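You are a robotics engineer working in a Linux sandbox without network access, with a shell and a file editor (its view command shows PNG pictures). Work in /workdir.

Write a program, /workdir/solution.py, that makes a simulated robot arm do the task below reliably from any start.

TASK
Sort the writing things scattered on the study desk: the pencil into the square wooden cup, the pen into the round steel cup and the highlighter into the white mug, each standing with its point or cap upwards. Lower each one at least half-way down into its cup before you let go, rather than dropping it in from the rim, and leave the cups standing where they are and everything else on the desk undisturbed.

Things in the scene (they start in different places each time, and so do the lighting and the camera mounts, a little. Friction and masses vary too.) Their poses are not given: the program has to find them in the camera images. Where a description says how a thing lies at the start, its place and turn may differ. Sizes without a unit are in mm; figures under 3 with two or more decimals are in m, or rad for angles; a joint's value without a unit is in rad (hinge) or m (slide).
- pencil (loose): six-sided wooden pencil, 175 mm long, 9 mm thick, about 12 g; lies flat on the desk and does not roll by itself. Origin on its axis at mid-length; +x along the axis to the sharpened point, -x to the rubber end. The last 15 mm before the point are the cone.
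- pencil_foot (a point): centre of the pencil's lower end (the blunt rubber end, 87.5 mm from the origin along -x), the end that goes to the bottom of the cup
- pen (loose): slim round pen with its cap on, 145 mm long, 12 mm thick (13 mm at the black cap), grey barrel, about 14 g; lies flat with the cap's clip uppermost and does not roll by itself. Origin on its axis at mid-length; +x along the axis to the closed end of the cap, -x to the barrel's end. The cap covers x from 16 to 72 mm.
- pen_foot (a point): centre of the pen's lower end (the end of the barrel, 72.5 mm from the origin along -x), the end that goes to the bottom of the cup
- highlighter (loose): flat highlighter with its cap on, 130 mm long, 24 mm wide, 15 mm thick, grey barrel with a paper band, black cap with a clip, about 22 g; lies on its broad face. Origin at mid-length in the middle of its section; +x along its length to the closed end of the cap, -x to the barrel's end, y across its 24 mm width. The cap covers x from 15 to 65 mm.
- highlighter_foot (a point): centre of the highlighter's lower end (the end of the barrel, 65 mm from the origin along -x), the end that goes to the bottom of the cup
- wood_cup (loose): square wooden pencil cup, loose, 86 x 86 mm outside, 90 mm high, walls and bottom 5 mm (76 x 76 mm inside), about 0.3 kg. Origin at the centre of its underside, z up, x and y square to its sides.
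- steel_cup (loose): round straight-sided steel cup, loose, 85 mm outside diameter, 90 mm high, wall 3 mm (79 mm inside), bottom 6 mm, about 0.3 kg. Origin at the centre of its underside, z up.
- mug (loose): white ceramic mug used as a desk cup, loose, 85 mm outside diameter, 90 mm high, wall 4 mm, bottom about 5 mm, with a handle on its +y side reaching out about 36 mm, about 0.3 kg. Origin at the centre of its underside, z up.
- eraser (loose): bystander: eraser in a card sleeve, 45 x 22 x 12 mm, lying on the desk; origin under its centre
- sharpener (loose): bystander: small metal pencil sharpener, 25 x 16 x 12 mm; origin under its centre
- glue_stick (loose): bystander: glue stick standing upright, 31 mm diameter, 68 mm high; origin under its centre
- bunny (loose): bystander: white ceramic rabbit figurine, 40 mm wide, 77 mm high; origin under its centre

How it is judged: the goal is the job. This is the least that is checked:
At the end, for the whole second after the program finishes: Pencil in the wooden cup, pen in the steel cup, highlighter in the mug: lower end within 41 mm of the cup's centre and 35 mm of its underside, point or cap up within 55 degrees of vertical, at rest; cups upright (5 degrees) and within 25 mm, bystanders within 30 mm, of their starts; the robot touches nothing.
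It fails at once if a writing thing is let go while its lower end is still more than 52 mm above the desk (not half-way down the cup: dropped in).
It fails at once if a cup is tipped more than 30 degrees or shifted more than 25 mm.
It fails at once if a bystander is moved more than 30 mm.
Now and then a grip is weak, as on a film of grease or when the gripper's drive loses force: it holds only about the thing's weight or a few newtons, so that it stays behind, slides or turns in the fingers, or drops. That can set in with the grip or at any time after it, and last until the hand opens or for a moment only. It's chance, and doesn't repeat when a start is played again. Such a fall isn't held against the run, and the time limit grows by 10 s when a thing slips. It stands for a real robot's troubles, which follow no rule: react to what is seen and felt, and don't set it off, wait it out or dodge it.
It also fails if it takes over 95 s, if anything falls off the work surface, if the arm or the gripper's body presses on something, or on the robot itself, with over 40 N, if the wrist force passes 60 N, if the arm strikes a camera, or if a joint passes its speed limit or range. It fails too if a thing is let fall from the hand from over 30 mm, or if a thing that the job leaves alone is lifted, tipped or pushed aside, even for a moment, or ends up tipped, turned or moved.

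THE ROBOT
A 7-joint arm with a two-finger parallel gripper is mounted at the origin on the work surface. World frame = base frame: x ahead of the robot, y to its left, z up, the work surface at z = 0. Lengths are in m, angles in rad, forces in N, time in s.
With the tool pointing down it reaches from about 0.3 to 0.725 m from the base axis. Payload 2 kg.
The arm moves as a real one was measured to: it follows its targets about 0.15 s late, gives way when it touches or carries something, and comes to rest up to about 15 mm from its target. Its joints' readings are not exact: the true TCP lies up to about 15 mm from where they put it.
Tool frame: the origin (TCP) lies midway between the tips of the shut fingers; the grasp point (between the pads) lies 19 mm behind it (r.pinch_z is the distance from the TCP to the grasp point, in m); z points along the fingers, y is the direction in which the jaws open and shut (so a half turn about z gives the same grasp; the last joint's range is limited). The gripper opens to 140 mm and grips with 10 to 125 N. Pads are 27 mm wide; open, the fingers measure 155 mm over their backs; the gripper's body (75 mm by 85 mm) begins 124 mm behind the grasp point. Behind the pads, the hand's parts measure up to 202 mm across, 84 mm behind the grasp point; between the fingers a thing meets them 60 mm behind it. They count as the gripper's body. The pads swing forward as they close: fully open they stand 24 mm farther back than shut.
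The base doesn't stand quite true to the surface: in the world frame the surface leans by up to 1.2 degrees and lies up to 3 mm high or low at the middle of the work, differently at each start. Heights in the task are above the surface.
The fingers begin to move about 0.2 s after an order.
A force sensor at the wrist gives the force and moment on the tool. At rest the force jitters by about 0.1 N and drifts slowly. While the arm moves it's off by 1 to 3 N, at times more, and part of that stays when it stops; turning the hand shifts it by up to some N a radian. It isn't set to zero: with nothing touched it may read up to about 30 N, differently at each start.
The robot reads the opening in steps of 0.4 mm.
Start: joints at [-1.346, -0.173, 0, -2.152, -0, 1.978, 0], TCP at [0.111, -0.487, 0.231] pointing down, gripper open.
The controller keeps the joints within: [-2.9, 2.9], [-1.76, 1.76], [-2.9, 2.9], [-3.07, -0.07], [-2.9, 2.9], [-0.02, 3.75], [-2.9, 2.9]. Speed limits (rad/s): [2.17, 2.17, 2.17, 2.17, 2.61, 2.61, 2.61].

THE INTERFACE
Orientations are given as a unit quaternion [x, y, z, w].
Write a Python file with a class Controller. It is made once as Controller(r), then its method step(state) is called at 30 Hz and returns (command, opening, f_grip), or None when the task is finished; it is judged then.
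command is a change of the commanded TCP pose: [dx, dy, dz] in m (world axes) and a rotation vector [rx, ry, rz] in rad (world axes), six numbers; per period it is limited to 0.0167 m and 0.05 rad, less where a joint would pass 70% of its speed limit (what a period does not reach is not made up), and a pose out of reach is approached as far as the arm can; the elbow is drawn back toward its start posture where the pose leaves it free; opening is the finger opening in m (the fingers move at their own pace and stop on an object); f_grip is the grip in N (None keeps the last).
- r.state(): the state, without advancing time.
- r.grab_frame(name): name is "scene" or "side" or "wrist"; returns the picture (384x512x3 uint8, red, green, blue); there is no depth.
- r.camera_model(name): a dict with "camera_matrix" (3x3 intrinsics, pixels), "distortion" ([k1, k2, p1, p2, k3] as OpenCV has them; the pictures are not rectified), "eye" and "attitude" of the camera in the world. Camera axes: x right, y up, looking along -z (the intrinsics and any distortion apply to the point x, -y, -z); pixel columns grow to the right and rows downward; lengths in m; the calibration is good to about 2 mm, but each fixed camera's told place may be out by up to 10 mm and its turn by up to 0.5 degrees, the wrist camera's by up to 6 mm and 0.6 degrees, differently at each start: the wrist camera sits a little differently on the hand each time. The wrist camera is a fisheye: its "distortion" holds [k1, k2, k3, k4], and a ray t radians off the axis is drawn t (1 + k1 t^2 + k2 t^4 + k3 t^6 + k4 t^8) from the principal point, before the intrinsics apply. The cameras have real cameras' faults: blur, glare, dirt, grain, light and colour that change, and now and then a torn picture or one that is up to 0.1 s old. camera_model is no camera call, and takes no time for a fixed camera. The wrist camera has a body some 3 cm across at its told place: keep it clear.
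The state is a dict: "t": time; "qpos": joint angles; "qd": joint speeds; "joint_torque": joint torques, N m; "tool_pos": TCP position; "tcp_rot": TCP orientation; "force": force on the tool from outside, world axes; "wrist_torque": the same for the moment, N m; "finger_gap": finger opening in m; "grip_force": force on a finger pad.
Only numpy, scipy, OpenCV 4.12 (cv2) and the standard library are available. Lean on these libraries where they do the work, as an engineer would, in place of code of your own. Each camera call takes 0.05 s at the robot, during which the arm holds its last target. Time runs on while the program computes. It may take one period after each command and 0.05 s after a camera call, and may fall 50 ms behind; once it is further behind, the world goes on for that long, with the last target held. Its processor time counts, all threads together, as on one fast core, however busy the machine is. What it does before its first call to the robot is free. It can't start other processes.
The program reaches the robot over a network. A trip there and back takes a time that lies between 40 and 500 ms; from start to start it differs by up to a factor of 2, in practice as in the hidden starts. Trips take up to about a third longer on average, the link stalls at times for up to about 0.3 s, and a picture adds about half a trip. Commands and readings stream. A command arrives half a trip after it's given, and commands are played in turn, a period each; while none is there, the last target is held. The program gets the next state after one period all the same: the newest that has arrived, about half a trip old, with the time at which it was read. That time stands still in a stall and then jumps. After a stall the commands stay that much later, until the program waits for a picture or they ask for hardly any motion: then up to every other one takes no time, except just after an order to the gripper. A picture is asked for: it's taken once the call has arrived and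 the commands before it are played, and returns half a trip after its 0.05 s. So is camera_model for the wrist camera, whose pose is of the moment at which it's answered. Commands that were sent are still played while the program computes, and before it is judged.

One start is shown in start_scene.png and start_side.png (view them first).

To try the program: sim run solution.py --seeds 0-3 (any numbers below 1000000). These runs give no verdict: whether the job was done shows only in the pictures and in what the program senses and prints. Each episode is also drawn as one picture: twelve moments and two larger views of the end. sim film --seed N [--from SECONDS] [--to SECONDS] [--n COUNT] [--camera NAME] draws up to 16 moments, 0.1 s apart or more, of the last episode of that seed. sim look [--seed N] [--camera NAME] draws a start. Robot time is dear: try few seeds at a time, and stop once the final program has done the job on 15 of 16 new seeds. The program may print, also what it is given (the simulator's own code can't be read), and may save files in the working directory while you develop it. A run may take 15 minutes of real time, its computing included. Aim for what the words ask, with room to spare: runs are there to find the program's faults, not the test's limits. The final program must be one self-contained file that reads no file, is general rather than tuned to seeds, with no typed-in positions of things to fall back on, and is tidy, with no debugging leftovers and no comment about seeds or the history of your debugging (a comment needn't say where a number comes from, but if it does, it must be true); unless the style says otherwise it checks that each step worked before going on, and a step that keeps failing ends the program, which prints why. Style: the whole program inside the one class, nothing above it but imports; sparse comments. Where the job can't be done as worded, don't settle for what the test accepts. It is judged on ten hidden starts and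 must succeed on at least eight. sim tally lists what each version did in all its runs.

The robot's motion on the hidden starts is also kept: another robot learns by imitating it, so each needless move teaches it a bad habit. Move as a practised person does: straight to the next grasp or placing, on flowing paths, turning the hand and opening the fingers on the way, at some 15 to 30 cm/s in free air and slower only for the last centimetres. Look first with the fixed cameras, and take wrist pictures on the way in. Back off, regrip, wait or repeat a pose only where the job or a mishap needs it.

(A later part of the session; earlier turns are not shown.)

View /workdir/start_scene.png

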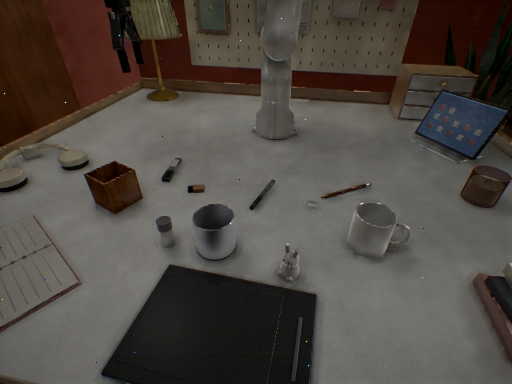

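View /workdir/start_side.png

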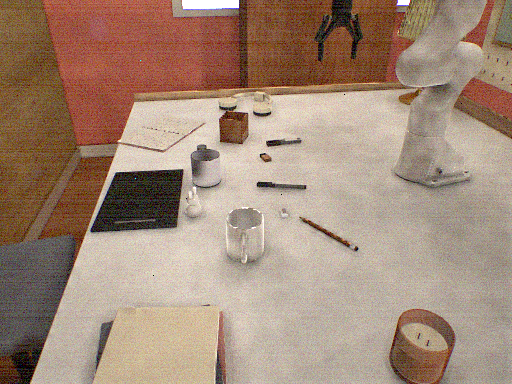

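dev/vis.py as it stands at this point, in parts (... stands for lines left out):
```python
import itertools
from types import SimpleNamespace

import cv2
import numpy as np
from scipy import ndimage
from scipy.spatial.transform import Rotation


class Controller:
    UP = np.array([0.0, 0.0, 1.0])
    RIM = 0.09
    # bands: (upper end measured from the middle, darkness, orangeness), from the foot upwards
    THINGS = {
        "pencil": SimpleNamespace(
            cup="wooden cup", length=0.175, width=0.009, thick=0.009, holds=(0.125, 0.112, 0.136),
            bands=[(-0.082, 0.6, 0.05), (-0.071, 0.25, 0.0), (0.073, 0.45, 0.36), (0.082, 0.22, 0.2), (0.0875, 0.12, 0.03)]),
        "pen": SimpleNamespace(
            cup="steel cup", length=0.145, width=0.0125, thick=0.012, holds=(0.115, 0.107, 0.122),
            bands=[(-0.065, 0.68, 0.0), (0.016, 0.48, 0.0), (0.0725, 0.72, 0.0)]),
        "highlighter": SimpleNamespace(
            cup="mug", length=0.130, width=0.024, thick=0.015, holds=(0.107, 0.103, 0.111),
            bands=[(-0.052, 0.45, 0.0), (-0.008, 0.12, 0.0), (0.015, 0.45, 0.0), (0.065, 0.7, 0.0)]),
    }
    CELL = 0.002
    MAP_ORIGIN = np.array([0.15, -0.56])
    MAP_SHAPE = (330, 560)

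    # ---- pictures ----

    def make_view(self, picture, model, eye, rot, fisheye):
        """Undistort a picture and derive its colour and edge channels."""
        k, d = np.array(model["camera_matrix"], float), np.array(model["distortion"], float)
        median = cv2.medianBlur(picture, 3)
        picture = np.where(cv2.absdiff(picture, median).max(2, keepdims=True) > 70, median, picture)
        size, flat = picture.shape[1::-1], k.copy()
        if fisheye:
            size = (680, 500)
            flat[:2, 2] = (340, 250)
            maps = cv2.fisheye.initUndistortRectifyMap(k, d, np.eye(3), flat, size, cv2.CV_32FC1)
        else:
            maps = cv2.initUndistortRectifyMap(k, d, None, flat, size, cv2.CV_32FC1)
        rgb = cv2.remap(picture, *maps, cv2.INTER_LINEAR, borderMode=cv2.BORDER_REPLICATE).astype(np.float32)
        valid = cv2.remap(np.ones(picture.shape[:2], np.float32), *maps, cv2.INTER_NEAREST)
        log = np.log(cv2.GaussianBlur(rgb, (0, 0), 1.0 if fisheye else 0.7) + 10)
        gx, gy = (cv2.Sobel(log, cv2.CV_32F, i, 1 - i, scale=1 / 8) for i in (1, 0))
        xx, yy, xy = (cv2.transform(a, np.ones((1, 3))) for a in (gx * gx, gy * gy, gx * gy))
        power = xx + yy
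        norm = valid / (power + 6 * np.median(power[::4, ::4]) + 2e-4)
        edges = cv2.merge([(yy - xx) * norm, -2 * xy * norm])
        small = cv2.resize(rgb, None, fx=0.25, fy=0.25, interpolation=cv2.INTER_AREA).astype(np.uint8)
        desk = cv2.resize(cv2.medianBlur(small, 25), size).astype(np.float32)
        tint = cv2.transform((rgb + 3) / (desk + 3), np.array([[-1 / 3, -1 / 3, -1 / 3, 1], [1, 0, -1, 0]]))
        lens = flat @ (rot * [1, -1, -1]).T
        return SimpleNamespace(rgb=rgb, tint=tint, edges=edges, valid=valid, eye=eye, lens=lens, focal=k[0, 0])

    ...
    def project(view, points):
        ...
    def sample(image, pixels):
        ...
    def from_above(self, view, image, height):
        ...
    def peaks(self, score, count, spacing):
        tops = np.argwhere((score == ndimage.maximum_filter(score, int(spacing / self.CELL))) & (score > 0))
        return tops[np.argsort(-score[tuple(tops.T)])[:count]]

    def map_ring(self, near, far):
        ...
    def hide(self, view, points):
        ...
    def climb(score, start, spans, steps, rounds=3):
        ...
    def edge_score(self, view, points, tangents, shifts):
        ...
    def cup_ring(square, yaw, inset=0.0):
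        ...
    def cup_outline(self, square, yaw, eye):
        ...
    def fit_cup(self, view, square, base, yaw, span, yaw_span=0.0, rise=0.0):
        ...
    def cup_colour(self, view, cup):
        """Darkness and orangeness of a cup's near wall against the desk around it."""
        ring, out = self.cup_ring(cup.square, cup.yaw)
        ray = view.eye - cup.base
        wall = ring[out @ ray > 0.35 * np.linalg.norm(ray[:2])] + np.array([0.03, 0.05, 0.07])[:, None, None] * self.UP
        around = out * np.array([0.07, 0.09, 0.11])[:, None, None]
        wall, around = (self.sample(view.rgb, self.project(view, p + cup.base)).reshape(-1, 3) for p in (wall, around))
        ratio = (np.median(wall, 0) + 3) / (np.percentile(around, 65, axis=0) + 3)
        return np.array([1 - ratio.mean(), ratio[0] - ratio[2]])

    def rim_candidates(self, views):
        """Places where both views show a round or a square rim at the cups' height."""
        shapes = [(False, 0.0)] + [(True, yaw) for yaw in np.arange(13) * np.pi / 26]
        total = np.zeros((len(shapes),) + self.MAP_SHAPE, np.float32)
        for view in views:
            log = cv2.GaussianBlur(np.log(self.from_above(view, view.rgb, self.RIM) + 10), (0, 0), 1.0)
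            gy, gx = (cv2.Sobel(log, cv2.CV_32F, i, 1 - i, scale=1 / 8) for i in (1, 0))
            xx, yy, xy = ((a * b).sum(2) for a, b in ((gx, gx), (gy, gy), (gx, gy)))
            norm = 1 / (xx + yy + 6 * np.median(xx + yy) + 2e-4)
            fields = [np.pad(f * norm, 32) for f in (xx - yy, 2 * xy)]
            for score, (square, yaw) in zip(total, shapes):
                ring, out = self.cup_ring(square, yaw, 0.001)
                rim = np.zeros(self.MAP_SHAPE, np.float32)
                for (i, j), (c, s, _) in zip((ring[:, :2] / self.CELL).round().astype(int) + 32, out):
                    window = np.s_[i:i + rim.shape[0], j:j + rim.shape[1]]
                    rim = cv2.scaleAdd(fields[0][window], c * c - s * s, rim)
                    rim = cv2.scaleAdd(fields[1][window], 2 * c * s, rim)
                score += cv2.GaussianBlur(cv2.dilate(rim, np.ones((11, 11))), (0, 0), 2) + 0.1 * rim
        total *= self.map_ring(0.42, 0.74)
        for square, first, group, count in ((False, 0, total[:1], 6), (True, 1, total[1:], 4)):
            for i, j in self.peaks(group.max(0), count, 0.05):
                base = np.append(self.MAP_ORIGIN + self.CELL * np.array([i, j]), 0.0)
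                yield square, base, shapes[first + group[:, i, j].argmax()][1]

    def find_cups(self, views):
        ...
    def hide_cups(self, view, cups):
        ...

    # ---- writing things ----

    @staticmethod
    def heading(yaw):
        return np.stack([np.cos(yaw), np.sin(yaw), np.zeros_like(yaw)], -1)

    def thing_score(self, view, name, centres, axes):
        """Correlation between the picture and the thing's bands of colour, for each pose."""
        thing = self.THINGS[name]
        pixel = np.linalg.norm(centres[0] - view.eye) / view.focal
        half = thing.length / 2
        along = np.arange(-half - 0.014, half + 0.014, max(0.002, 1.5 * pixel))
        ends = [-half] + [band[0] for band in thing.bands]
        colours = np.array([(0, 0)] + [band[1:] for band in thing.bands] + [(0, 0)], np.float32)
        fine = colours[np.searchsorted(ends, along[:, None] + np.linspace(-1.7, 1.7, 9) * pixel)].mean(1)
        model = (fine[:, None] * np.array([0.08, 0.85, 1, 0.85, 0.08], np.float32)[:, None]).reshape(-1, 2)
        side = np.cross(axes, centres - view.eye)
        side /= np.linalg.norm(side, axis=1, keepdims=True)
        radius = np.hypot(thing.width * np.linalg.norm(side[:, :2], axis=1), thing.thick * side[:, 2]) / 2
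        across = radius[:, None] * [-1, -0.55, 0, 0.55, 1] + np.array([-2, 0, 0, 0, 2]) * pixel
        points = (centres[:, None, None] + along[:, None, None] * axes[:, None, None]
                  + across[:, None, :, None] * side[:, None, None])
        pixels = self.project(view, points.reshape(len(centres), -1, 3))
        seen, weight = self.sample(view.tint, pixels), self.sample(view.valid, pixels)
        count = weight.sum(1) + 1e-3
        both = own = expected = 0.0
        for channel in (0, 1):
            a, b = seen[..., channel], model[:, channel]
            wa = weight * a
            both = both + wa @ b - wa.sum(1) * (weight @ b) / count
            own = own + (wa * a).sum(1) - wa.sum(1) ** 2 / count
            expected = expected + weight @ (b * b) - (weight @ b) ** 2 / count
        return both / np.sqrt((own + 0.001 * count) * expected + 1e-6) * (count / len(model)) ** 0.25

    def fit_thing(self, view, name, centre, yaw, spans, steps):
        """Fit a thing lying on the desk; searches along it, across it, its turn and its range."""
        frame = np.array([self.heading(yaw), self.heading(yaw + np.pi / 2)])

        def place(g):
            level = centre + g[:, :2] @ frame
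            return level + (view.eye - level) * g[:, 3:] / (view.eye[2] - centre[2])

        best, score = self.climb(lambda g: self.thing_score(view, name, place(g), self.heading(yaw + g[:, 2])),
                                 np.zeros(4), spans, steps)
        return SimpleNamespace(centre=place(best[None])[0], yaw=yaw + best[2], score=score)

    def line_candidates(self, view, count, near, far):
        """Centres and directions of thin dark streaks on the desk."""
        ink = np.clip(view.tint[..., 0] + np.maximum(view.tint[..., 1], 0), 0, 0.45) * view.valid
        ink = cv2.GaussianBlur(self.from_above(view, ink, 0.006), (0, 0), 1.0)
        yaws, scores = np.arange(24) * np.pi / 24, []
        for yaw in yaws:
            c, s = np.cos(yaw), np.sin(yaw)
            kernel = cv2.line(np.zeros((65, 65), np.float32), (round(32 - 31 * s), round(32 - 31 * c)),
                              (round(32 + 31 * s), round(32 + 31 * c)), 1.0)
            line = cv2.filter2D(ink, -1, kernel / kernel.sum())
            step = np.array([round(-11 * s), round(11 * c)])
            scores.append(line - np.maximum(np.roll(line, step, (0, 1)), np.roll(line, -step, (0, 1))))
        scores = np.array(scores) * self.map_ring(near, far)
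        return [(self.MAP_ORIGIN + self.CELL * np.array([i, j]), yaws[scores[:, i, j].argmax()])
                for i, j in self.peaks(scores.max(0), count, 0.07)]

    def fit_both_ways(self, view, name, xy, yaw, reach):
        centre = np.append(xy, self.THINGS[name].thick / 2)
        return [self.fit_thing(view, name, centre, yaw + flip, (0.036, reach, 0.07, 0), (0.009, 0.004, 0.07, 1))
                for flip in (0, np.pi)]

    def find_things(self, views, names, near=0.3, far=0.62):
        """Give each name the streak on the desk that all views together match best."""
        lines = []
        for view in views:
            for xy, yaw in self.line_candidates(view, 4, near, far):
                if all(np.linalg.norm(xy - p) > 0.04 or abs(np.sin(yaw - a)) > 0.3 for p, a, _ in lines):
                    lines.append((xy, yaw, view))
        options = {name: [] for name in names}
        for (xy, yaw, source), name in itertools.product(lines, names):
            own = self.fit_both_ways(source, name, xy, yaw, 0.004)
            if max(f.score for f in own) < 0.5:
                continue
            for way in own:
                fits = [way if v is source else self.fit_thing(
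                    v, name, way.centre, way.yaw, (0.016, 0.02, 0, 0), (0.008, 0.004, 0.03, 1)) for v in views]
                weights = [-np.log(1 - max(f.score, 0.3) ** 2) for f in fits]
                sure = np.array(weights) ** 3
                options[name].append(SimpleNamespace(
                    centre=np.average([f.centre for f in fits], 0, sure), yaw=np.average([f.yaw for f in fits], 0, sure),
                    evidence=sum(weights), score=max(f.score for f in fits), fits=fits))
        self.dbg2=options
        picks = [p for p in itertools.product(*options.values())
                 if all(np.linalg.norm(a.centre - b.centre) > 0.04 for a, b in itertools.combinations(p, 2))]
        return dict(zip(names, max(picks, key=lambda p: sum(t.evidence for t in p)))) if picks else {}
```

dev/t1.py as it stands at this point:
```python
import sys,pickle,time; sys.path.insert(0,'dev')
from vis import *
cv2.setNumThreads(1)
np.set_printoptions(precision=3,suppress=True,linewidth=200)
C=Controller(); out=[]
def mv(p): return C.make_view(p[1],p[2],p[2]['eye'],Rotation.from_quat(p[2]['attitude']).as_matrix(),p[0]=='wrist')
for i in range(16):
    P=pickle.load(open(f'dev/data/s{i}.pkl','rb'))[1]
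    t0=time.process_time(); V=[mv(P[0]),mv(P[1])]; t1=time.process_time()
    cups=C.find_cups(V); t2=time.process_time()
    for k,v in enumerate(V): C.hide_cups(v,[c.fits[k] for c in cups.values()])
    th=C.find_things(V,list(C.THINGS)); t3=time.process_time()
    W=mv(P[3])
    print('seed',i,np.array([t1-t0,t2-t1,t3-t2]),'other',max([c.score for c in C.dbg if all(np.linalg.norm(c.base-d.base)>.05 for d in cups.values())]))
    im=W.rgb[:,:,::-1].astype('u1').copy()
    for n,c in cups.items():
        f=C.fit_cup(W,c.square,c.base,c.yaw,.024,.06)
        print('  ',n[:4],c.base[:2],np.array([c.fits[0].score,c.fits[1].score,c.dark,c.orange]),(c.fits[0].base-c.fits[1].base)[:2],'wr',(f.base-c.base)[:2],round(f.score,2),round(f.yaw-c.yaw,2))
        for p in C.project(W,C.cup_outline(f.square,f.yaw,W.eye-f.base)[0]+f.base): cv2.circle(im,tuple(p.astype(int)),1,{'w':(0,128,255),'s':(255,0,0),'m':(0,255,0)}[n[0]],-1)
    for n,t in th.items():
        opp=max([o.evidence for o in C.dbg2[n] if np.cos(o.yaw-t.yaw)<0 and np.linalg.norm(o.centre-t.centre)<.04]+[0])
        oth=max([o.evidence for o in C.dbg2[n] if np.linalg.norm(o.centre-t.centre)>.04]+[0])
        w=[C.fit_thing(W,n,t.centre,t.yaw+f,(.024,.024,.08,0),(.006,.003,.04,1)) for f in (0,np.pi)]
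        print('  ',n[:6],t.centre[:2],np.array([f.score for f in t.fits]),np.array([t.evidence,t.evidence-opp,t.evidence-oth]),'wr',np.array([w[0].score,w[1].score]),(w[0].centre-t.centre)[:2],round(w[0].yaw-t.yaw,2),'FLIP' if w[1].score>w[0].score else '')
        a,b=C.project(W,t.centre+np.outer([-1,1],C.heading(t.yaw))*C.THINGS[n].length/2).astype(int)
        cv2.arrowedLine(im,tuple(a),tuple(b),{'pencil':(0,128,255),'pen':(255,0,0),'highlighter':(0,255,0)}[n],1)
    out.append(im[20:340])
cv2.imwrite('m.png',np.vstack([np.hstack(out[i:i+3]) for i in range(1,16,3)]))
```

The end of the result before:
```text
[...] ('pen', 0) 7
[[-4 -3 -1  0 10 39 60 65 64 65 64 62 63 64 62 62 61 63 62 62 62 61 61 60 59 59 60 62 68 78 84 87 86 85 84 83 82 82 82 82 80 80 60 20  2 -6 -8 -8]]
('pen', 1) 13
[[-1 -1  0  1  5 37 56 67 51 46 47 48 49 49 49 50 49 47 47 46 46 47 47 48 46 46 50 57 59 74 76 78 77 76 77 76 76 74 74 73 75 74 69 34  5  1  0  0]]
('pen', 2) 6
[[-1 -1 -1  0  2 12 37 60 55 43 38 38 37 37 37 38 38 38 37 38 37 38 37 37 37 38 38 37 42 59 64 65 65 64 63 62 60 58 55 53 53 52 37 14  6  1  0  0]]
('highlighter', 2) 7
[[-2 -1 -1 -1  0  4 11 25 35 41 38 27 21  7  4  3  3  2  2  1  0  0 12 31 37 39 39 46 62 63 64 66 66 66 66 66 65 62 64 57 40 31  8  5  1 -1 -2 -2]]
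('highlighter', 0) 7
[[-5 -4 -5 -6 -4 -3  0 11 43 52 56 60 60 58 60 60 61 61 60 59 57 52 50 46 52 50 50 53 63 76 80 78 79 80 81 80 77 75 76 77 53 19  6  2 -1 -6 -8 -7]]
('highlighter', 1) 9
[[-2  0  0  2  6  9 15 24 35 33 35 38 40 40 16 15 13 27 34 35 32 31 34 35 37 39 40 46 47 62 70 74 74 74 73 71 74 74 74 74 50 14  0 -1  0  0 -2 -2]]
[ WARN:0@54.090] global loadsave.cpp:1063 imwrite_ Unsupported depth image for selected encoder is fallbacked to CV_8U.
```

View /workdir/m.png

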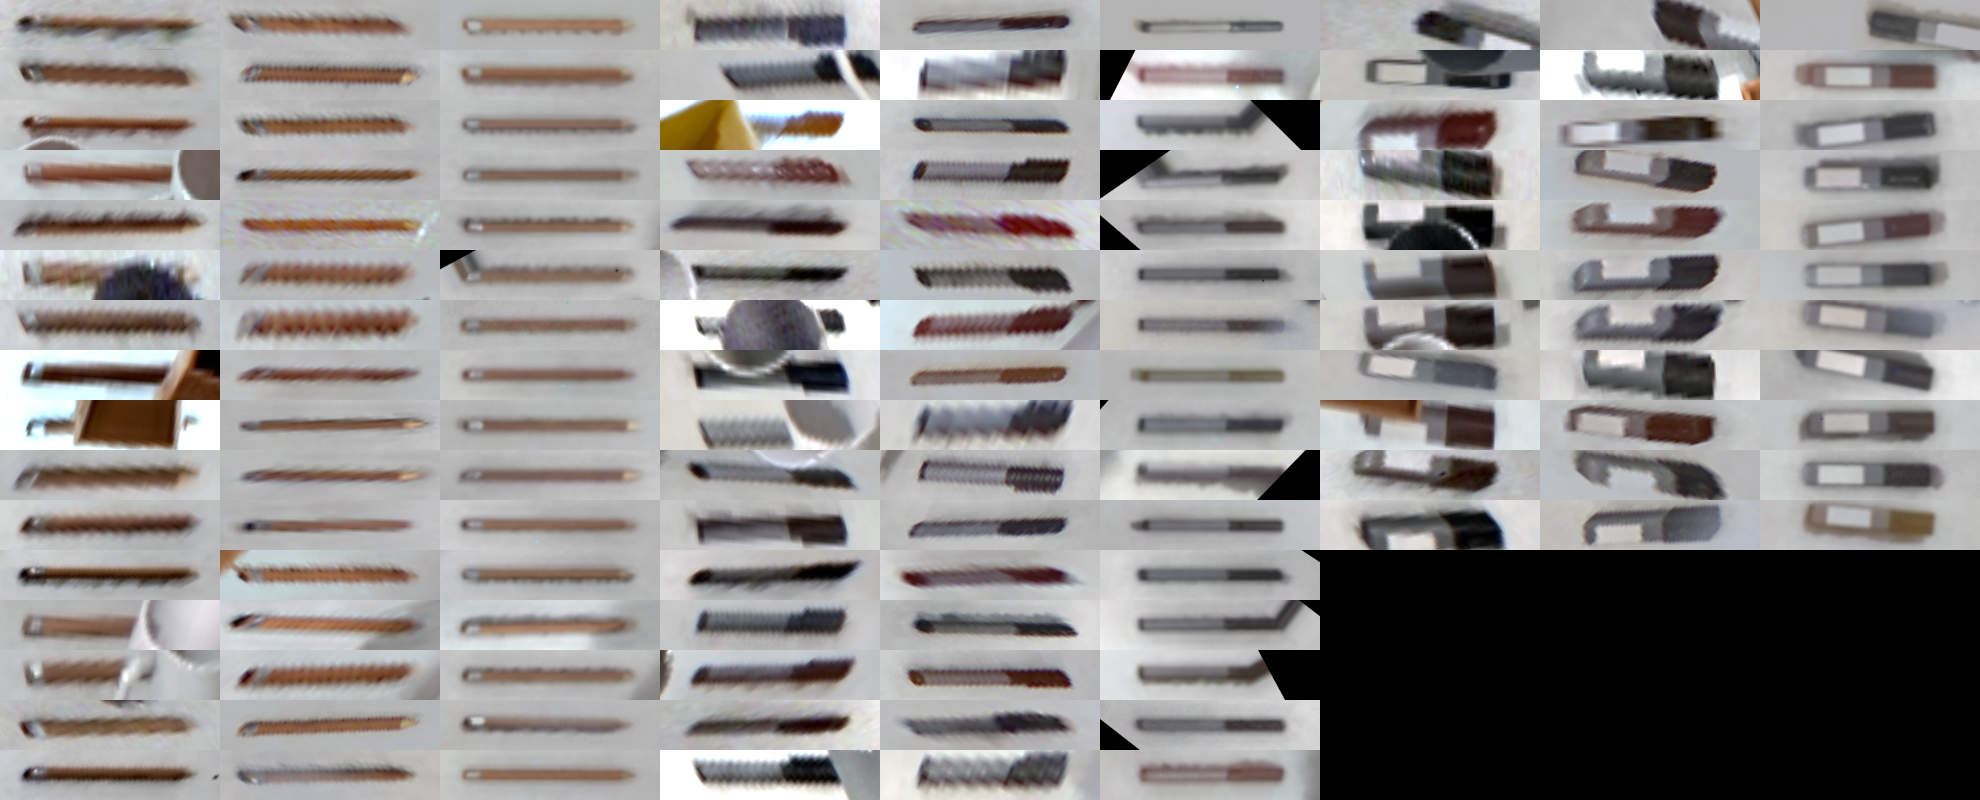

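```bash
cd /workdir; python3 - <<'E'
import re
s=open('dev/vis.py').read()
a=s.index('    THINGS = {'); b=s.index('    CELL =')
s=s[:a]+'''    THINGS = {
        "pencil": SimpleNamespace(
            cup="wooden cup", length=0.175, width=0.009, thick=0.009, label=None, holds=(0.125, 0.112, 0.136),
            bands=[(-0.082, 0.62, 0.12), (-0.070, 0.33, 0.0), (0.072, 0.5, 0.42), (0.081, 0.28, 0.3), (0.0875, 0.15, 0.08)]),
        "pen": SimpleNamespace(
            cup="steel cup", length=0.145, width=0.0125, thick=0.012, label=None, holds=(0.115, 0.107, 0.122),
            bands=[(-0.063, 0.68, 0.0), (0.016, 0.46, 0.0), (0.0725, 0.72, 0.0)]),
        "highlighter": SimpleNamespace(
            cup="mug", length=0.130, width=0.024, thick=0.015, label=(-0.051, -0.007), holds=(0.107, 0.103, 0.111),
            bands=[(0.015, 0.45, 0.0), (0.065, 0.72, 0.0)]),
    }
'''+s[b:]
s=s.replace("[1, 0, -1, 0]]","[1.5, 0, -1.5, 0]]")
a=s.index('    def thing_score'); b=s.index('    def fit_thing')
s=s[:a]+'''    def thing_score(self, view, name, centres, axes, flat):
        """Correlation of the picture with the thing's bands of colour, for each pose; flat is its width's direction."""
        thing, rays, mid = self.THINGS[name], centres - view.eye, len(centres) // 2
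        pixel = np.linalg.norm(rays[mid]) / view.focal
        sides = np.cross(axes, rays)
        sides /= np.linalg.norm(sides, axis=1, keepdims=True)
        top = np.cross(axes[mid], flat)
        top *= -np.sign(top @ rays[mid])
        broad, narrow = thing.width / 2 * abs(sides[mid] @ flat), thing.thick / 2 * (sides[mid] @ top)
        radius = 0.92 * (broad + abs(narrow)) if thing.label else np.hypot(broad, narrow)
        across = radius * np.array([-1, -1, -0.62, 0, 0.62, 1, 1]) + np.array([-4, -1.6, 0, 0, 0, 1.6, 4]) * pixel
        half = thing.length / 2
        along = np.arange(-half - 0.018, half + 0.018, max(0.002, 1.2 * pixel))
        blurred = along[:, None] + np.linspace(-1.7, 1.7, 9) * pixel
        colours = np.array([(0, 0)] + [band[1:] for band in thing.bands] + [(0, 0)])
        profile = colours[np.searchsorted([-half] + [band[0] for band in thing.bands], blurred)].mean(1)
        model = profile * np.array([0, 0.12, 0.9, 1, 0.9, 0.12, 0])[:, None, None]
        if thing.label:
            on_top = np.clip(0.5 + (0.8 * broad - np.abs(across - narrow)) / (2 * pixel), 0, 1)
            model *= 1 - 0.9 * np.outer(on_top, (np.searchsorted(thing.label, blurred) == 1).mean(1))[..., None]
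        model = model.reshape(-1, 2).astype(np.float32)
        grid = np.array([np.ones(len(model)), np.tile(along, 7), np.repeat(across, len(along))], np.float32)
        u, v, w = np.einsum("ij,knj->ink", view.lens, [rays, axes, sides]).astype(np.float32) @ grid
        u, v = u / w, v / w
        seen, weight = (cv2.remap(image, u, v, cv2.INTER_LINEAR) for image in (view.tint, view.valid))
        count = weight.sum(1) + 1e-3
        both = own = expected = 0.0
        for a, b in zip(cv2.split(seen), np.ascontiguousarray(model.T)):
            wa = weight * a
            both = both + wa @ b - wa.sum(1) * (weight @ b) / count
            own = own + (wa * a).sum(1) - wa.sum(1) ** 2 / count
            expected = expected + weight @ (b * b) - (weight @ b) ** 2 / count
        return both / np.sqrt((own + 0.001 * count) * np.maximum(expected, 1e-3)) * (count / len(model)) ** 0.25

'''+s[b:]
s=s.replace("""        best, score = self.climb(lambda g: self.thing_score(view, name, place(g), self.heading(yaw + g[:, 2])),
                                 np.zeros(4), spans, steps)""","""        best, score = self.climb(
            lambda g: self.thing_score(view, name, place(g), self.heading(yaw + g[:, 2]), frame[1]),
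            np.zeros(4), spans, steps)""")
s=s.replace("""        return [self.fit_thing(view, name, centre, yaw + flip, (0.036, reach, 0.07, 0), (0.009, 0.004, 0.07, 1))""",
"""        spans, steps = (0.04, reach, 0.07, 0), (0.01, 0.004, 0.07, 1)
        if self.THINGS[name].label:
            spans, steps = (0.05, reach + 0.004, 0.24, 0), (0.01, 0.008, 0.12, 1)
        return [self.fit_thing(view, name, centre, yaw + flip, spans, steps)""")
s=s.replace("np.linalg.norm(a.centre - b.centre) > 0.04 for a, b","self.apart(a, b) > 0.022 for a, b")
s=s.replace("    def find_things","""    def apart(self, a, b):
        first, second = (t.centre + np.outer(np.linspace(-0.055, 0.055, 9), self.heading(t.yaw)) for t in (a, b))
        return cdist(first, second).min()

    def find_things""")
s=s.replace("from scipy.spatial.transform","from scipy.spatial.distance import cdist\nfrom scipy.spatial.transform")
a=s.index('        wall = ring[out'); b=s.index('    def rim_cand')
s=s[:a]+'''        wall = ring[out @ ray > 0.35 * np.linalg.norm(ray[:2])] + np.array([0.03, 0.05, 0.07])[:, None, None] * self.UP
        inside = ring * np.array([0.3, 0.6])[:, None, None] + self.RIM * self.UP
        around = out * np.array([0.07, 0.09, 0.11])[:, None, None]
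        wall, inside, around = (self.sample(view.rgb, self.project(view, p + cup.base)).reshape(-1, 3) + 3
                                for p in (wall, inside, around))
        ratio = (np.median(wall, 0) + np.median(inside, 0)) / 2 / np.percentile(around, 65, axis=0)
        return np.array([1 - ratio.mean(), ratio[0] - ratio[2]])

'''+s[b:]
s=s.replace("a cup's near wall","a cup's wall and inside")
open('dev/vis.py','w').write(s)
t=open('dev/t1.py').read()
t=t.replace("c.base,c.yaw,.024","c.base+[.012,-.02,0],c.yaw,.024").replace("n,t.centre,t.yaw+f,(.024,.024,.08,0)","n,t.centre+[.012,-.02,0],t.yaw+f,(.024,.024,.08,0)").replace("C.project(W,t.centre+","C.project(W,w[0].centre+")
t=t.replace("        print('  ',n[:4]","        if 0:print('  ',n[:4]").replace("    im=W.rgb","    print('   dark',[round(float(c.dark),2) for c in cups.values()],[round(float(c.score),2) for c in cups.values()])\n    im=W.rgb")
open('dev/t1.py','w').write(t)
E
OMP_NUM_THREADS=1 python3 dev/t1.py
```

View /workdir/m.png

```text
seed 0 [0.068 0.442 2.398] other 0.371772
   dark [0.62, 0.54, 0.15] [0.77, 0.86, 0.64]
   pencil [ 0.391 -0.244] [0.908 0.933] [3.78  0.541 3.082] wr [0.872 0.852] [ 0.022 -0.029] 0.02 
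   pen [0.351 0.299] [0.926 0.763] [2.818 0.508 1.59 ] wr [0.861 0.76 ] [ 0.039 -0.02 ] -0.06 
   highli [ 0.448 -0.071] [0.765 0.761] [1.745 1.745 0.039] wr [0.745 0.575] [ 0.035 -0.019] -0.01 
seed 1 [0.046 0.364 2.41 ] other 0.37663466
   dark [0.58, 0.56, 0.13] [0.79, 0.83, 0.53]
   pencil [0.376 0.228] [0.972 0.967] [5.622 1.363 4.618] wr [0.874 0.835] [ 0.01  -0.021] -0.02 
   pen [ 0.364 -0.293] [0.78  0.894] [2.542 0.824 0.751] wr [0.816 0.721] [ 0.011 -0.032] -0.01 
   highli [0.457 0.077] [0.769 0.878] [2.368 1.797 0.54 ] wr [0.747 0.234] [ 0.016 -0.028] 0.02 
seed 2 [0.044 0.328 2.264] other 0.32214755
   dark [0.64, 0.51, 0.2] [0.83, 0.86, 0.5]
   pencil [ 0.489 -0.045] [0.94  0.955] [4.578 0.803 3.159] wr [0.908 0.878] [ 0.005 -0.035] -0.02 
   pen [0.337 0.29 ] [0.712 0.855] [2.019 0.601 0.527] wr [0.845 0.793] [ 0.009 -0.027] 0.06 
   highli [ 0.421 -0.255] [0.885 0.856] [2.85  2.85  0.985] wr [0.924 0.16 ] [-0.005 -0.043] -0.04 
seed 3 [0.043 0.324 2.475] other 0.2415609
   dark [0.58, 0.59, 0.2] [0.73, 0.87, 0.48]
   pencil [0.463 0.043] [0.917 0.942] [4.011 0.543 2.321] wr [0.945 0.914] [ 0.01  -0.021] -0.0 
   pen [0.338 0.268] [0.838 0.914] [3.012 1.361 1.472] wr [0.865 0.757] [ 0.009 -0.031] 0.05 
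   highli [ 0.377 -0.228] [0.892 0.822] [2.715 2.715 0.801] wr [0.831 0.52 ] [-0.003 -0.033] -0.02 
seed 4 [0.043 0.32  2.668] other 0.22828683
   dark [0.64, 0.58, 0.31] [0.74, 0.78, 0.47]
   pencil [ 0.442 -0.009] [0.936 0.884] [3.613 0.395 1.094] wr [0.893 0.839] [ 0.026 -0.017] -0.01 
   pen [ 0.329 -0.299] [0.911 0.712] [2.48  0.771 1.388] wr [0.902 0.788] [ 0.029 -0.016] -0.04 
   highli [0.381 0.346] [0.868 0.637] [1.918 1.302 0.721] wr [0.797 0.569] [ 0.035 -0.033] 0.03 
seed 5 [0.044 0.314 2.585] other 0.30275673
   dark [0.59, 0.6, 0.09] [0.77, 0.79, 0.51]
   pencil [ 0.356 -0.259] [0.797 0.961] [3.588 0.54  2.045] wr [0.885 0.851] [-0.004 -0.038] -0.03 
   pen [ 0.432 -0.026] [0.94 0.95] [4.491 1.927 3.296] wr [0.951 0.837] [ 0.008 -0.019] 0.0 
   highli [ 0.46  -0.251] [0.381 0.683] [ 0.785  0.785 -0.605] wr [0.506 0.446] [-0.005 -0.044] 0.06 
seed 6 [0.043 0.313 2.331] other 0.31369
   dark [0.62, 0.52, 0.37] [0.78, 0.79, 0.59]
   pencil [ 0.394 -0.27 ] [0.932 0.97 ] [4.839 0.829 3.567] wr [0.947 0.922] [ 0.012 -0.027] -0.04 
   pen [ 0.497 -0.038] [0.752 0.773] [1.743 0.334 0.133] wr [0.928 0.833] [ 0.015 -0.02 ] -0.03 
   highli [0.388 0.323] [0.729 0.757] [1.609 1.609 0.561] wr [0.8   0.344] [ 0.018 -0.014] 0.01 
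seed 7 [0.042 0.321 2.618] other 0.27860594
   dark [0.64, 0.64, 0.29] [0.79, 0.82, 0.57]
   pencil [ 0.382 -0.274] [0.846 0.955] [3.683 0.112 1.488] wr [0.948 0.913] [ 0.007 -0.04 ] -0.01 
   pen [0.354 0.29 ] [0.877 0.81 ] [2.528 0.657 0.467] wr [0.882 0.823] [ 0.028 -0.026] -0.01 
   highli [ 0.482 -0.027] [0.837 0.848] [2.476 2.476 1.083] wr [0.849 0.177] [ 0.017 -0.024] -0.05 
seed 8 [0.044 0.336 2.453] other 0.33736587
   dark [0.62, 0.45, 0.14] [0.74, 0.85, 0.5]
   pencil [0.49  0.029] [0.707 0.952] [3.053 0.574 2.222] wr [0.926 0.859] [0.022 0.003] -0.02 
   pen [ 0.379 -0.337] [0.562 0.945] [2.621 0.994 0.826] wr [0.911 0.774] [ 0.018 -0.   ] -0.01 
   highli [0.386 0.226] [0.95  0.706] [3.015 3.015 1.236] wr [0.897 0.361] [-0.005 -0.016] 0.03 
seed 9 [0.044 0.316 2.459] other 0.33802044
   dark [0.56, 0.54, 0.18] [0.57, 0.76, 0.66]
   pencil [ 0.36  -0.277] [0.963 0.946] [4.873 1.237 3.993] wr [0.926 0.889] [ 0.002 -0.041] -0.01 
   pen [0.353 0.338] [0.817 0.906] [2.823 1.277 1.221] wr [0.853 0.776] [-0.    -0.033] 0.0 
   highli [ 0.512 -0.008] [0.727 0.918] [2.599 2.599 0.749] wr [0.806 0.106] [ 0.001 -0.051] 0.04 
seed 10 [0.045 0.347 3.148] other 0.27030185
   dark [0.51, 0.57, 0.22] [0.77, 0.87, 0.52]
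   pencil [ 0.373 -0.289] [0.944 0.946] [4.457 0.889 3.156] wr [0.945 0.909] [ 0.011 -0.047] -0.01 
   pen [0.389 0.21 ] [0.962 0.943] [4.791 2.082 3.208] wr [0.938 0.827] [ 0.02  -0.036] -0.04 
   highli [ 0.474 -0.074] [0.893 0.881] [3.097 3.097 1.336] wr [0.702 0.247] [ 0.014 -0.039] 0.04 
seed 11 [0.041 0.336 2.377] other 0.33386445
   dark [0.65, 0.58, -0.01] [0.78, 0.86, 0.47]
   pencil [ 0.481 -0.015] [0.923 0.898] [3.548 0.569 1.596] wr [0.917 0.886] [ 0.013 -0.01 ] -0.01 
   pen [ 0.355 -0.288] [0.928 0.842] [3.206 0.835 1.985] wr [0.954 0.852] [ 0.011 -0.011] -0.03 
   highli [0.398 0.278] [0.672 0.914] [2.404 1.44  1.04 ] wr [0.762 0.534] [ 0.01  -0.021] 0.01 
seed 12 [0.04  0.316 2.652] other 0.3699203
   dark [0.56, 0.45, -0.13] [0.8, 0.81, 0.69]
   pencil [ 0.424 -0.211] [0.843 0.826] [2.389 0.234 1.322] wr [0.828 0.81 ] [-0.002 -0.025] 0.02 
   pen [0.378 0.249] [0.96  0.848] [3.805 1.137 2.345] wr [0.941 0.819] [-0.004 -0.021] 0.0 
   highli [0.451 0.039] [0.848 0.951] [3.619 3.619 2.001] wr [0.668 0.369] [ 0.008 -0.015] -0.12 
seed 13 [0.045 0.337 2.501] other 0.3072022
   dark [0.59, 0.55, 0.1] [0.81, 0.88, 0.48]
   pencil [ 0.426 -0.221] [0.683 0.951] [2.985 0.477 1.085] wr [0.913 0.868] [ 0.01 -0.01] -0.03 
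   pen [0.336 0.291] [0.908 0.848] [3.011 0.876 1.831] wr [0.874 0.798] [ 0.021 -0.009] -0.01 
   highli [0.464 0.078] [0.884 0.853] [2.824 2.824 1.081] wr [0.772 0.296] [ 0.01  -0.012] -0.03 
seed 14 [0.045 0.334 2.337] other 0.29228356
   dark [0.61, 0.53, 0.08] [0.77, 0.85, 0.45]
   pencil [0.394 0.315] [0.935 0.951] [4.422 1.102 2.459] wr [0.844 0.796] [ 0.009 -0.024] -0.03 
   pen [ 0.357 -0.281] [0.942 0.922] [4.08  1.394 2.361] wr [0.94  0.831] [ 0.002 -0.029] -0.05 
   highli [ 0.439 -0.053] [0.92  0.926] [3.82  3.82  1.848] wr [0.896 0.178] [ 0.009 -0.021] -0.0 
seed 15 [0.042 0.34  2.861] other 0.2764662
   dark [0.67, 0.51, 0.2] [0.83, 0.84, 0.52]
   pencil [0.477 0.025] [0.947 0.847] [3.543 0.781 2.265] wr [0.939 0.917] [ 0.01  -0.028] -0.02 
   pen [ 0.399 -0.219] [0.924 0.95 ] [4.248 1.809 2.454] wr [0.71  0.615] [ 0.007 -0.049] -0.04 
   highli [0.357 0.287] [0.935 0.896] [3.692 3.692 1.388] wr [0.606 0.334] [ 0.007 -0.027] -0.06
```

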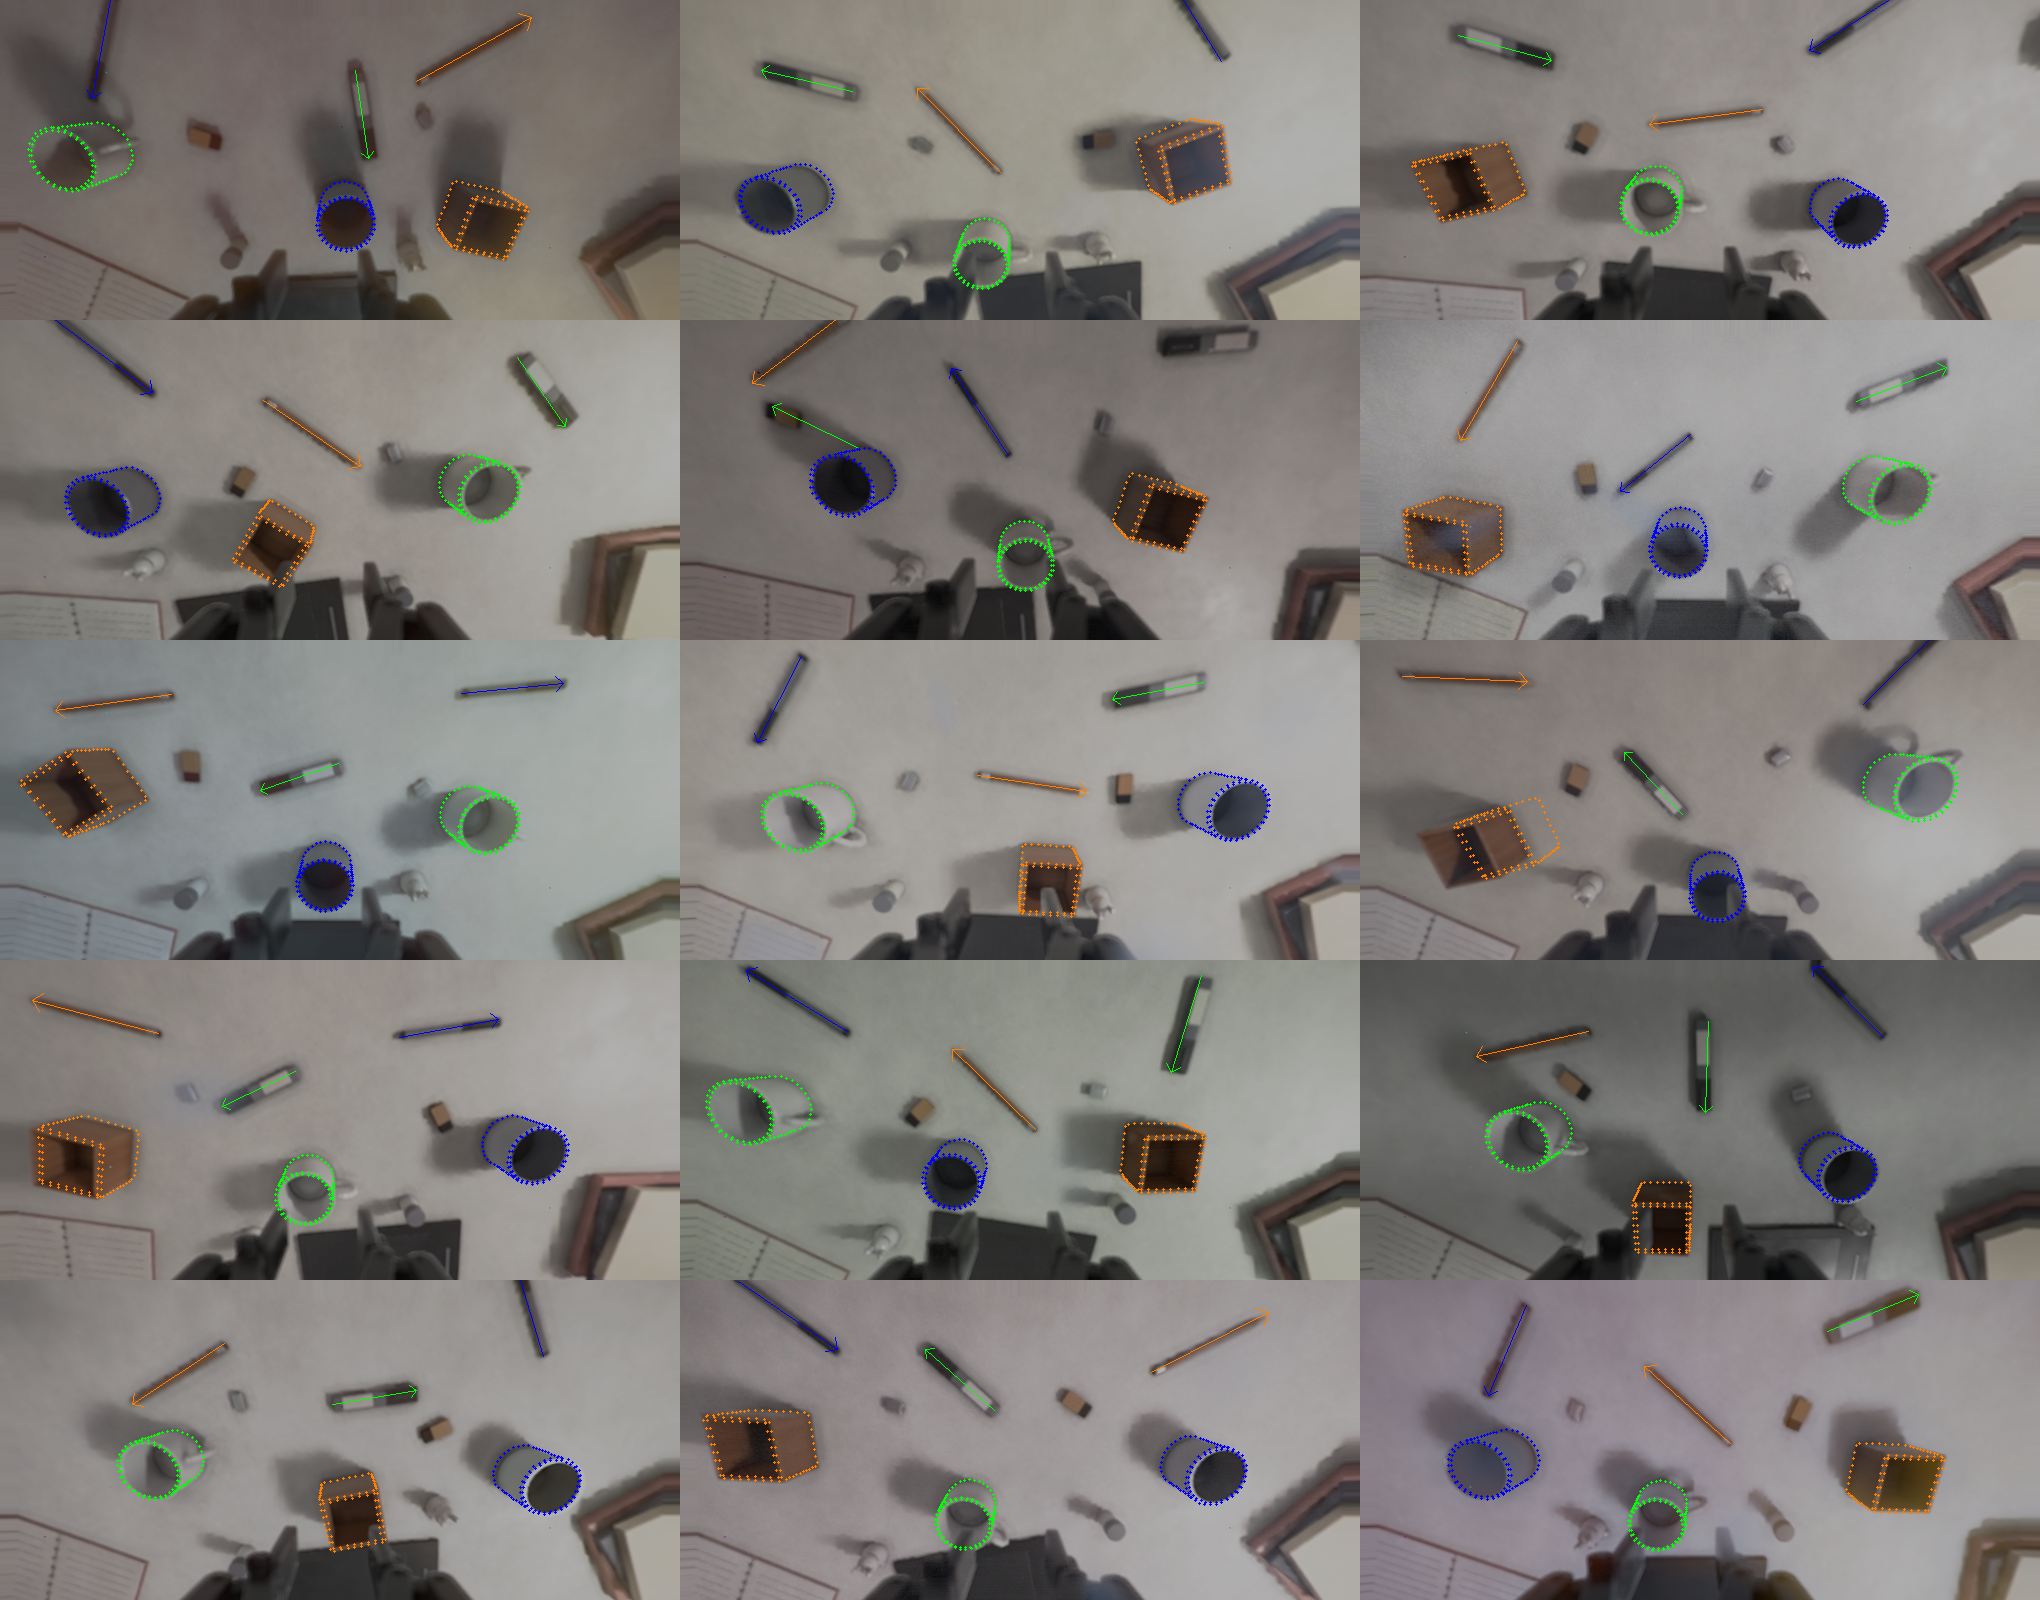

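```bash
cd /workdir; python3 - <<'E'
s=open('dev/vis.py').read()
a=s.index('    def line_candidates'); b=s.index('    def fit_both')
s=s[:a]+'''    def line_candidates(self, view, count, near, far):
        """Centres and directions of dark streaks on the desk, thin or broad."""
        ink = np.clip(view.tint[..., 0] + np.maximum(view.tint[..., 1], 0), 0, 0.4) * view.valid
        ink = cv2.pyrDown(self.from_above(view, ink, 0.006))
        yaws, scores = np.arange(24) * np.pi / 24, []
        for yaw in yaws:
            c, s = np.cos(yaw), np.sin(yaw)
            kernel = np.zeros((35, 35), np.float32)
            kernel[17, 2:-2] = 1 / 31
            kernel = cv2.warpAffine(kernel, cv2.getRotationMatrix2D((17, 17), np.degrees(yaw) - 90, 1), (35, 35))
            line = cv2.filter2D(ink, -1, kernel)
            flanks = [np.maximum(*(np.roll(line, (round(-k * s), round(k * c)), (0, 1)) for k in (-step, step)))
                      for step in (5, 9)]
            scores.append(cv2.GaussianBlur(line - np.minimum(*flanks), (0, 0), 0.8))
        scores = np.array(scores) * self.map_ring(near, far)[::2, ::2]
        return [(self.MAP_ORIGIN + 2 * self.CELL * np.array([i, j]), yaws[scores[:, i, j].argmax()])
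                for i, j in self.peaks(scores.max(0), count, 25)]

'''+s[b:]
s=s.replace("int(spacing / self.CELL)","spacing").replace("count, 0.05)","count, 25)")
open('dev/vis.py','w').write(s)
E
OMP_NUM_THREADS=1 python3 -m cProfile -s tottime dev/t1.py > o.txt; grep -e highli -e FLIP o.txt; grep -A14 tottime o.txt; grep seed o.txt | head -3
cat > dev/t3.py <<'E'
import sys,pickle,time; sys.path.insert(0,'dev')
from vis import *
np.set_printoptions(precision=4,suppress=True,linewidth=250)
C=Controller()
def mv(p): return C.make_view(p[1],p[2],p[2]['eye'],Rotation.from_quat(p[2]['attitude']).as_matrix(),p[0]=='wrist')
for i in range(1,8):
    P=pickle.load(open(f'dev/data/s{i}.pkl','rb'))[1]; n,im,m,a,b=P[3]
    print(a['t'],b['t'],a['tool_pos'],b['tool_pos'],(Rotation.from_quat(a['tcp_rot'])*Rotation.from_quat(b['tcp_rot']).inv()).as_rotvec()*57,np.abs(a['qd']).max())
P=pickle.load(open(f'dev/data/s0.pkl','rb'))[1]
for k,n,c,y in [(2,'pencil',[.39,-.244,.005],None),(3,'pencil',[.41,-.27,.005],None),(3,'pen',[.39,.28,.005],None),(3,'highlighter',[.48,-.09,.005],None),(9,'pencil',[.41,-.27,.005],None)]:
    W=mv(P[k]); f=max([C.fit_thing(W,n,np.array(c),y,(.04,.04,.2,.012),(.008,.004,.1,.012)) for y in np.arange(0,6.28,.4)],key=lambda f:f.score); print(k,n,f,W.eye)
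E
python3 dev/t3.py
```

```text
   highli [ 0.458 -0.055] [0.642 0.899] [2.185 2.185 0.582] wr [0.739 0.264] [ 0.018 -0.026] 0.05 
   highli [0.457 0.077] [0.752 0.881] [2.335 1.762 0.506] wr [0.746 0.235] [ 0.016 -0.028] -0.01 
   highli [ 0.42  -0.255] [0.888 0.854] [2.862 2.862 1.015] wr [0.924 0.16 ] [-0.005 -0.042] -0.05 
   highli [ 0.377 -0.229] [0.891 0.821] [2.699 2.699 0.788] wr [0.833 0.502] [-0.003 -0.032] -0.02 
   highli [0.381 0.346] [0.868 0.634] [1.915 1.915 0.72 ] wr [0.796 0.569] [ 0.035 -0.033] 0.05 
   highli [0.336 0.293] [0.952 0.9  ] [4.036 4.036 2.185] wr [0.818 0.38 ] [ 0.013 -0.014] 0.01 
   highli [0.387 0.325] [0.727 0.758] [1.608 1.608 0.594] wr [0.8   0.347] [ 0.018 -0.015] -0.01 
   highli [ 0.483 -0.027] [0.835 0.848] [2.463 2.463 1.001] wr [0.849 0.18 ] [ 0.017 -0.024] -0.06 
   highli [0.386 0.225] [0.95  0.729] [3.08  3.08  1.298] wr [0.897 0.381] [-0.005 -0.015] 0.03 
   highli [ 0.512 -0.008] [0.717 0.918] [2.573 2.573 0.711] wr [0.806 0.076] [ 0.001 -0.051] 0.04 
   highli [ 0.474 -0.074] [0.893 0.879] [3.074 3.074 1.296] wr [0.701 0.254] [ 0.014 -0.039] 0.05 
   highli [0.397 0.28 ] [0.677 0.915] [2.428 1.825 1.073] wr [0.762 0.535] [ 0.01  -0.023] 0.04 
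   highli [0.452 0.039] [0.86  0.951] [3.694 3.694 2.049] wr [0.666 0.365] [ 0.008 -0.015] -0.12 
   highli [0.464 0.079] [0.883 0.839] [2.728 2.728 0.898] wr [0.772 0.283] [ 0.01  -0.013] -0.01 
   highli [ 0.439 -0.053] [0.922 0.924] [3.82  3.82  1.837] wr [0.896 0.19 ] [ 0.009 -0.021] -0.02 
   highli [0.357 0.287] [0.934 0.898] [3.701 3.701 1.366] wr [0.607 0.333] [ 0.01  -0.026] -0.0 
   ncalls  tottime  percall  cumtime  percall filename:lineno(function)
      768   11.945    0.016   11.945    0.016 {filter2D}
    28672    2.344    0.000    2.344    0.000 {scaleAdd}
    11968    1.700    0.000    1.700    0.000 {remap}
     4472    1.578    0.000    5.398    0.001 vis.py:203(thing_score)
    88872    1.206    0.000    1.206    0.000 {method 'reduce' of 'numpy.ufunc' objects}
       48    0.743    0.015    1.704    0.035 vis.py:32(make_view)
    79580    0.729    0.000    1.095    0.000 function_base.py:26(linspace)
     1296    0.493    0.000    0.493    0.000 {GaussianBlur}
     4472    0.448    0.000    0.448    0.000 {split}
     7056    0.446    0.000    0.466    0.000 vis.py:58(project)
    78984    0.428    0.000    0.553    0.000 shape_base.py:380(stack)
      176    0.405    0.002    4.084    0.023 vis.py:152(rim_candidates)
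    78984    0.400    0.000    1.366    0.000 vis.py:199(heading)
   108342    0.321    0.000    2.773    0.000 vis.py:277(<genexpr>)
seed 0 [0.061 0.346 1.189] other 0.371772
seed 1 [0.048 0.322 1.337] other 0.37663466
seed 2 [0.044 0.357 1.446] other 0.32214755
3.4 3.5 [0.5506 0.0012 0.3385] [0.5505 0.0017 0.339 ] [ 0.0031  0.0443 -0.1241] 0.14948649676879544
3.4333 3.5167 [0.55   0.0013 0.3386] [0.5499 0.0017 0.339 ] [ 0.0009  0.0379 -0.1074] 0.148370200058981
3.5167 3.6417 [0.5499 0.0013 0.3386] [0.5498 0.002  0.3391] [ 0.0059  0.0438 -0.153 ] 0.1418178906241664
3.35 3.4333 [0.5499 0.0013 0.3384] [0.5499 0.0016 0.3389] [-0.0012  0.0407 -0.1114] 0.15600408072125735
3.8167 4.0 [0.5502 0.0015 0.3389] [0.5502 0.0022 0.3391] [ 0.0235  0.0173 -0.1378] 0.09586245676156299
3.7167 3.8417 [0.5501 0.0013 0.3386] [0.5501 0.002  0.339 ] [ 0.0061  0.0381 -0.1566] 0.1417976491315885
3.5417 3.6583 [0.5493 0.0013 0.3384] [0.5492 0.0019 0.339 ] [ 0.007   0.0493 -0.1532] 0.15333692750524497
2 pencil namespace(centre=array([ 0.3718, -0.278 ,  0.0185]), yaw=np.float64(3.95), score=np.float32(0.85360074)) [ 0.1025 -0.4136  0.4548]
3 pencil namespace(centre=array([ 0.4084, -0.2607,  0.0275]), yaw=np.float64(3.95), score=np.float32(0.88577753)) [0.3414 0.0061 0.4756]
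3 pen namespace(centre=array([0.3891, 0.2653, 0.0275]), yaw=np.float64(1.3375000000000001), score=np.float32(0.9146904)) [0.3414 0.0061 0.4756]
3 highlighter namespace(centre=array([ 0.4721, -0.0767,  0.026 ]), yaw=np.float64(3.825), score=np.float32(0.7400435)) [0.3414 0.0061 0.4756]
9 pencil namespace(centre=array([ 0.3862, -0.3154, -0.0175]), yaw=np.float64(0.8125), score=np.float32(0.5882593)) [ 0.2857 -0.1104  0.2662]
```

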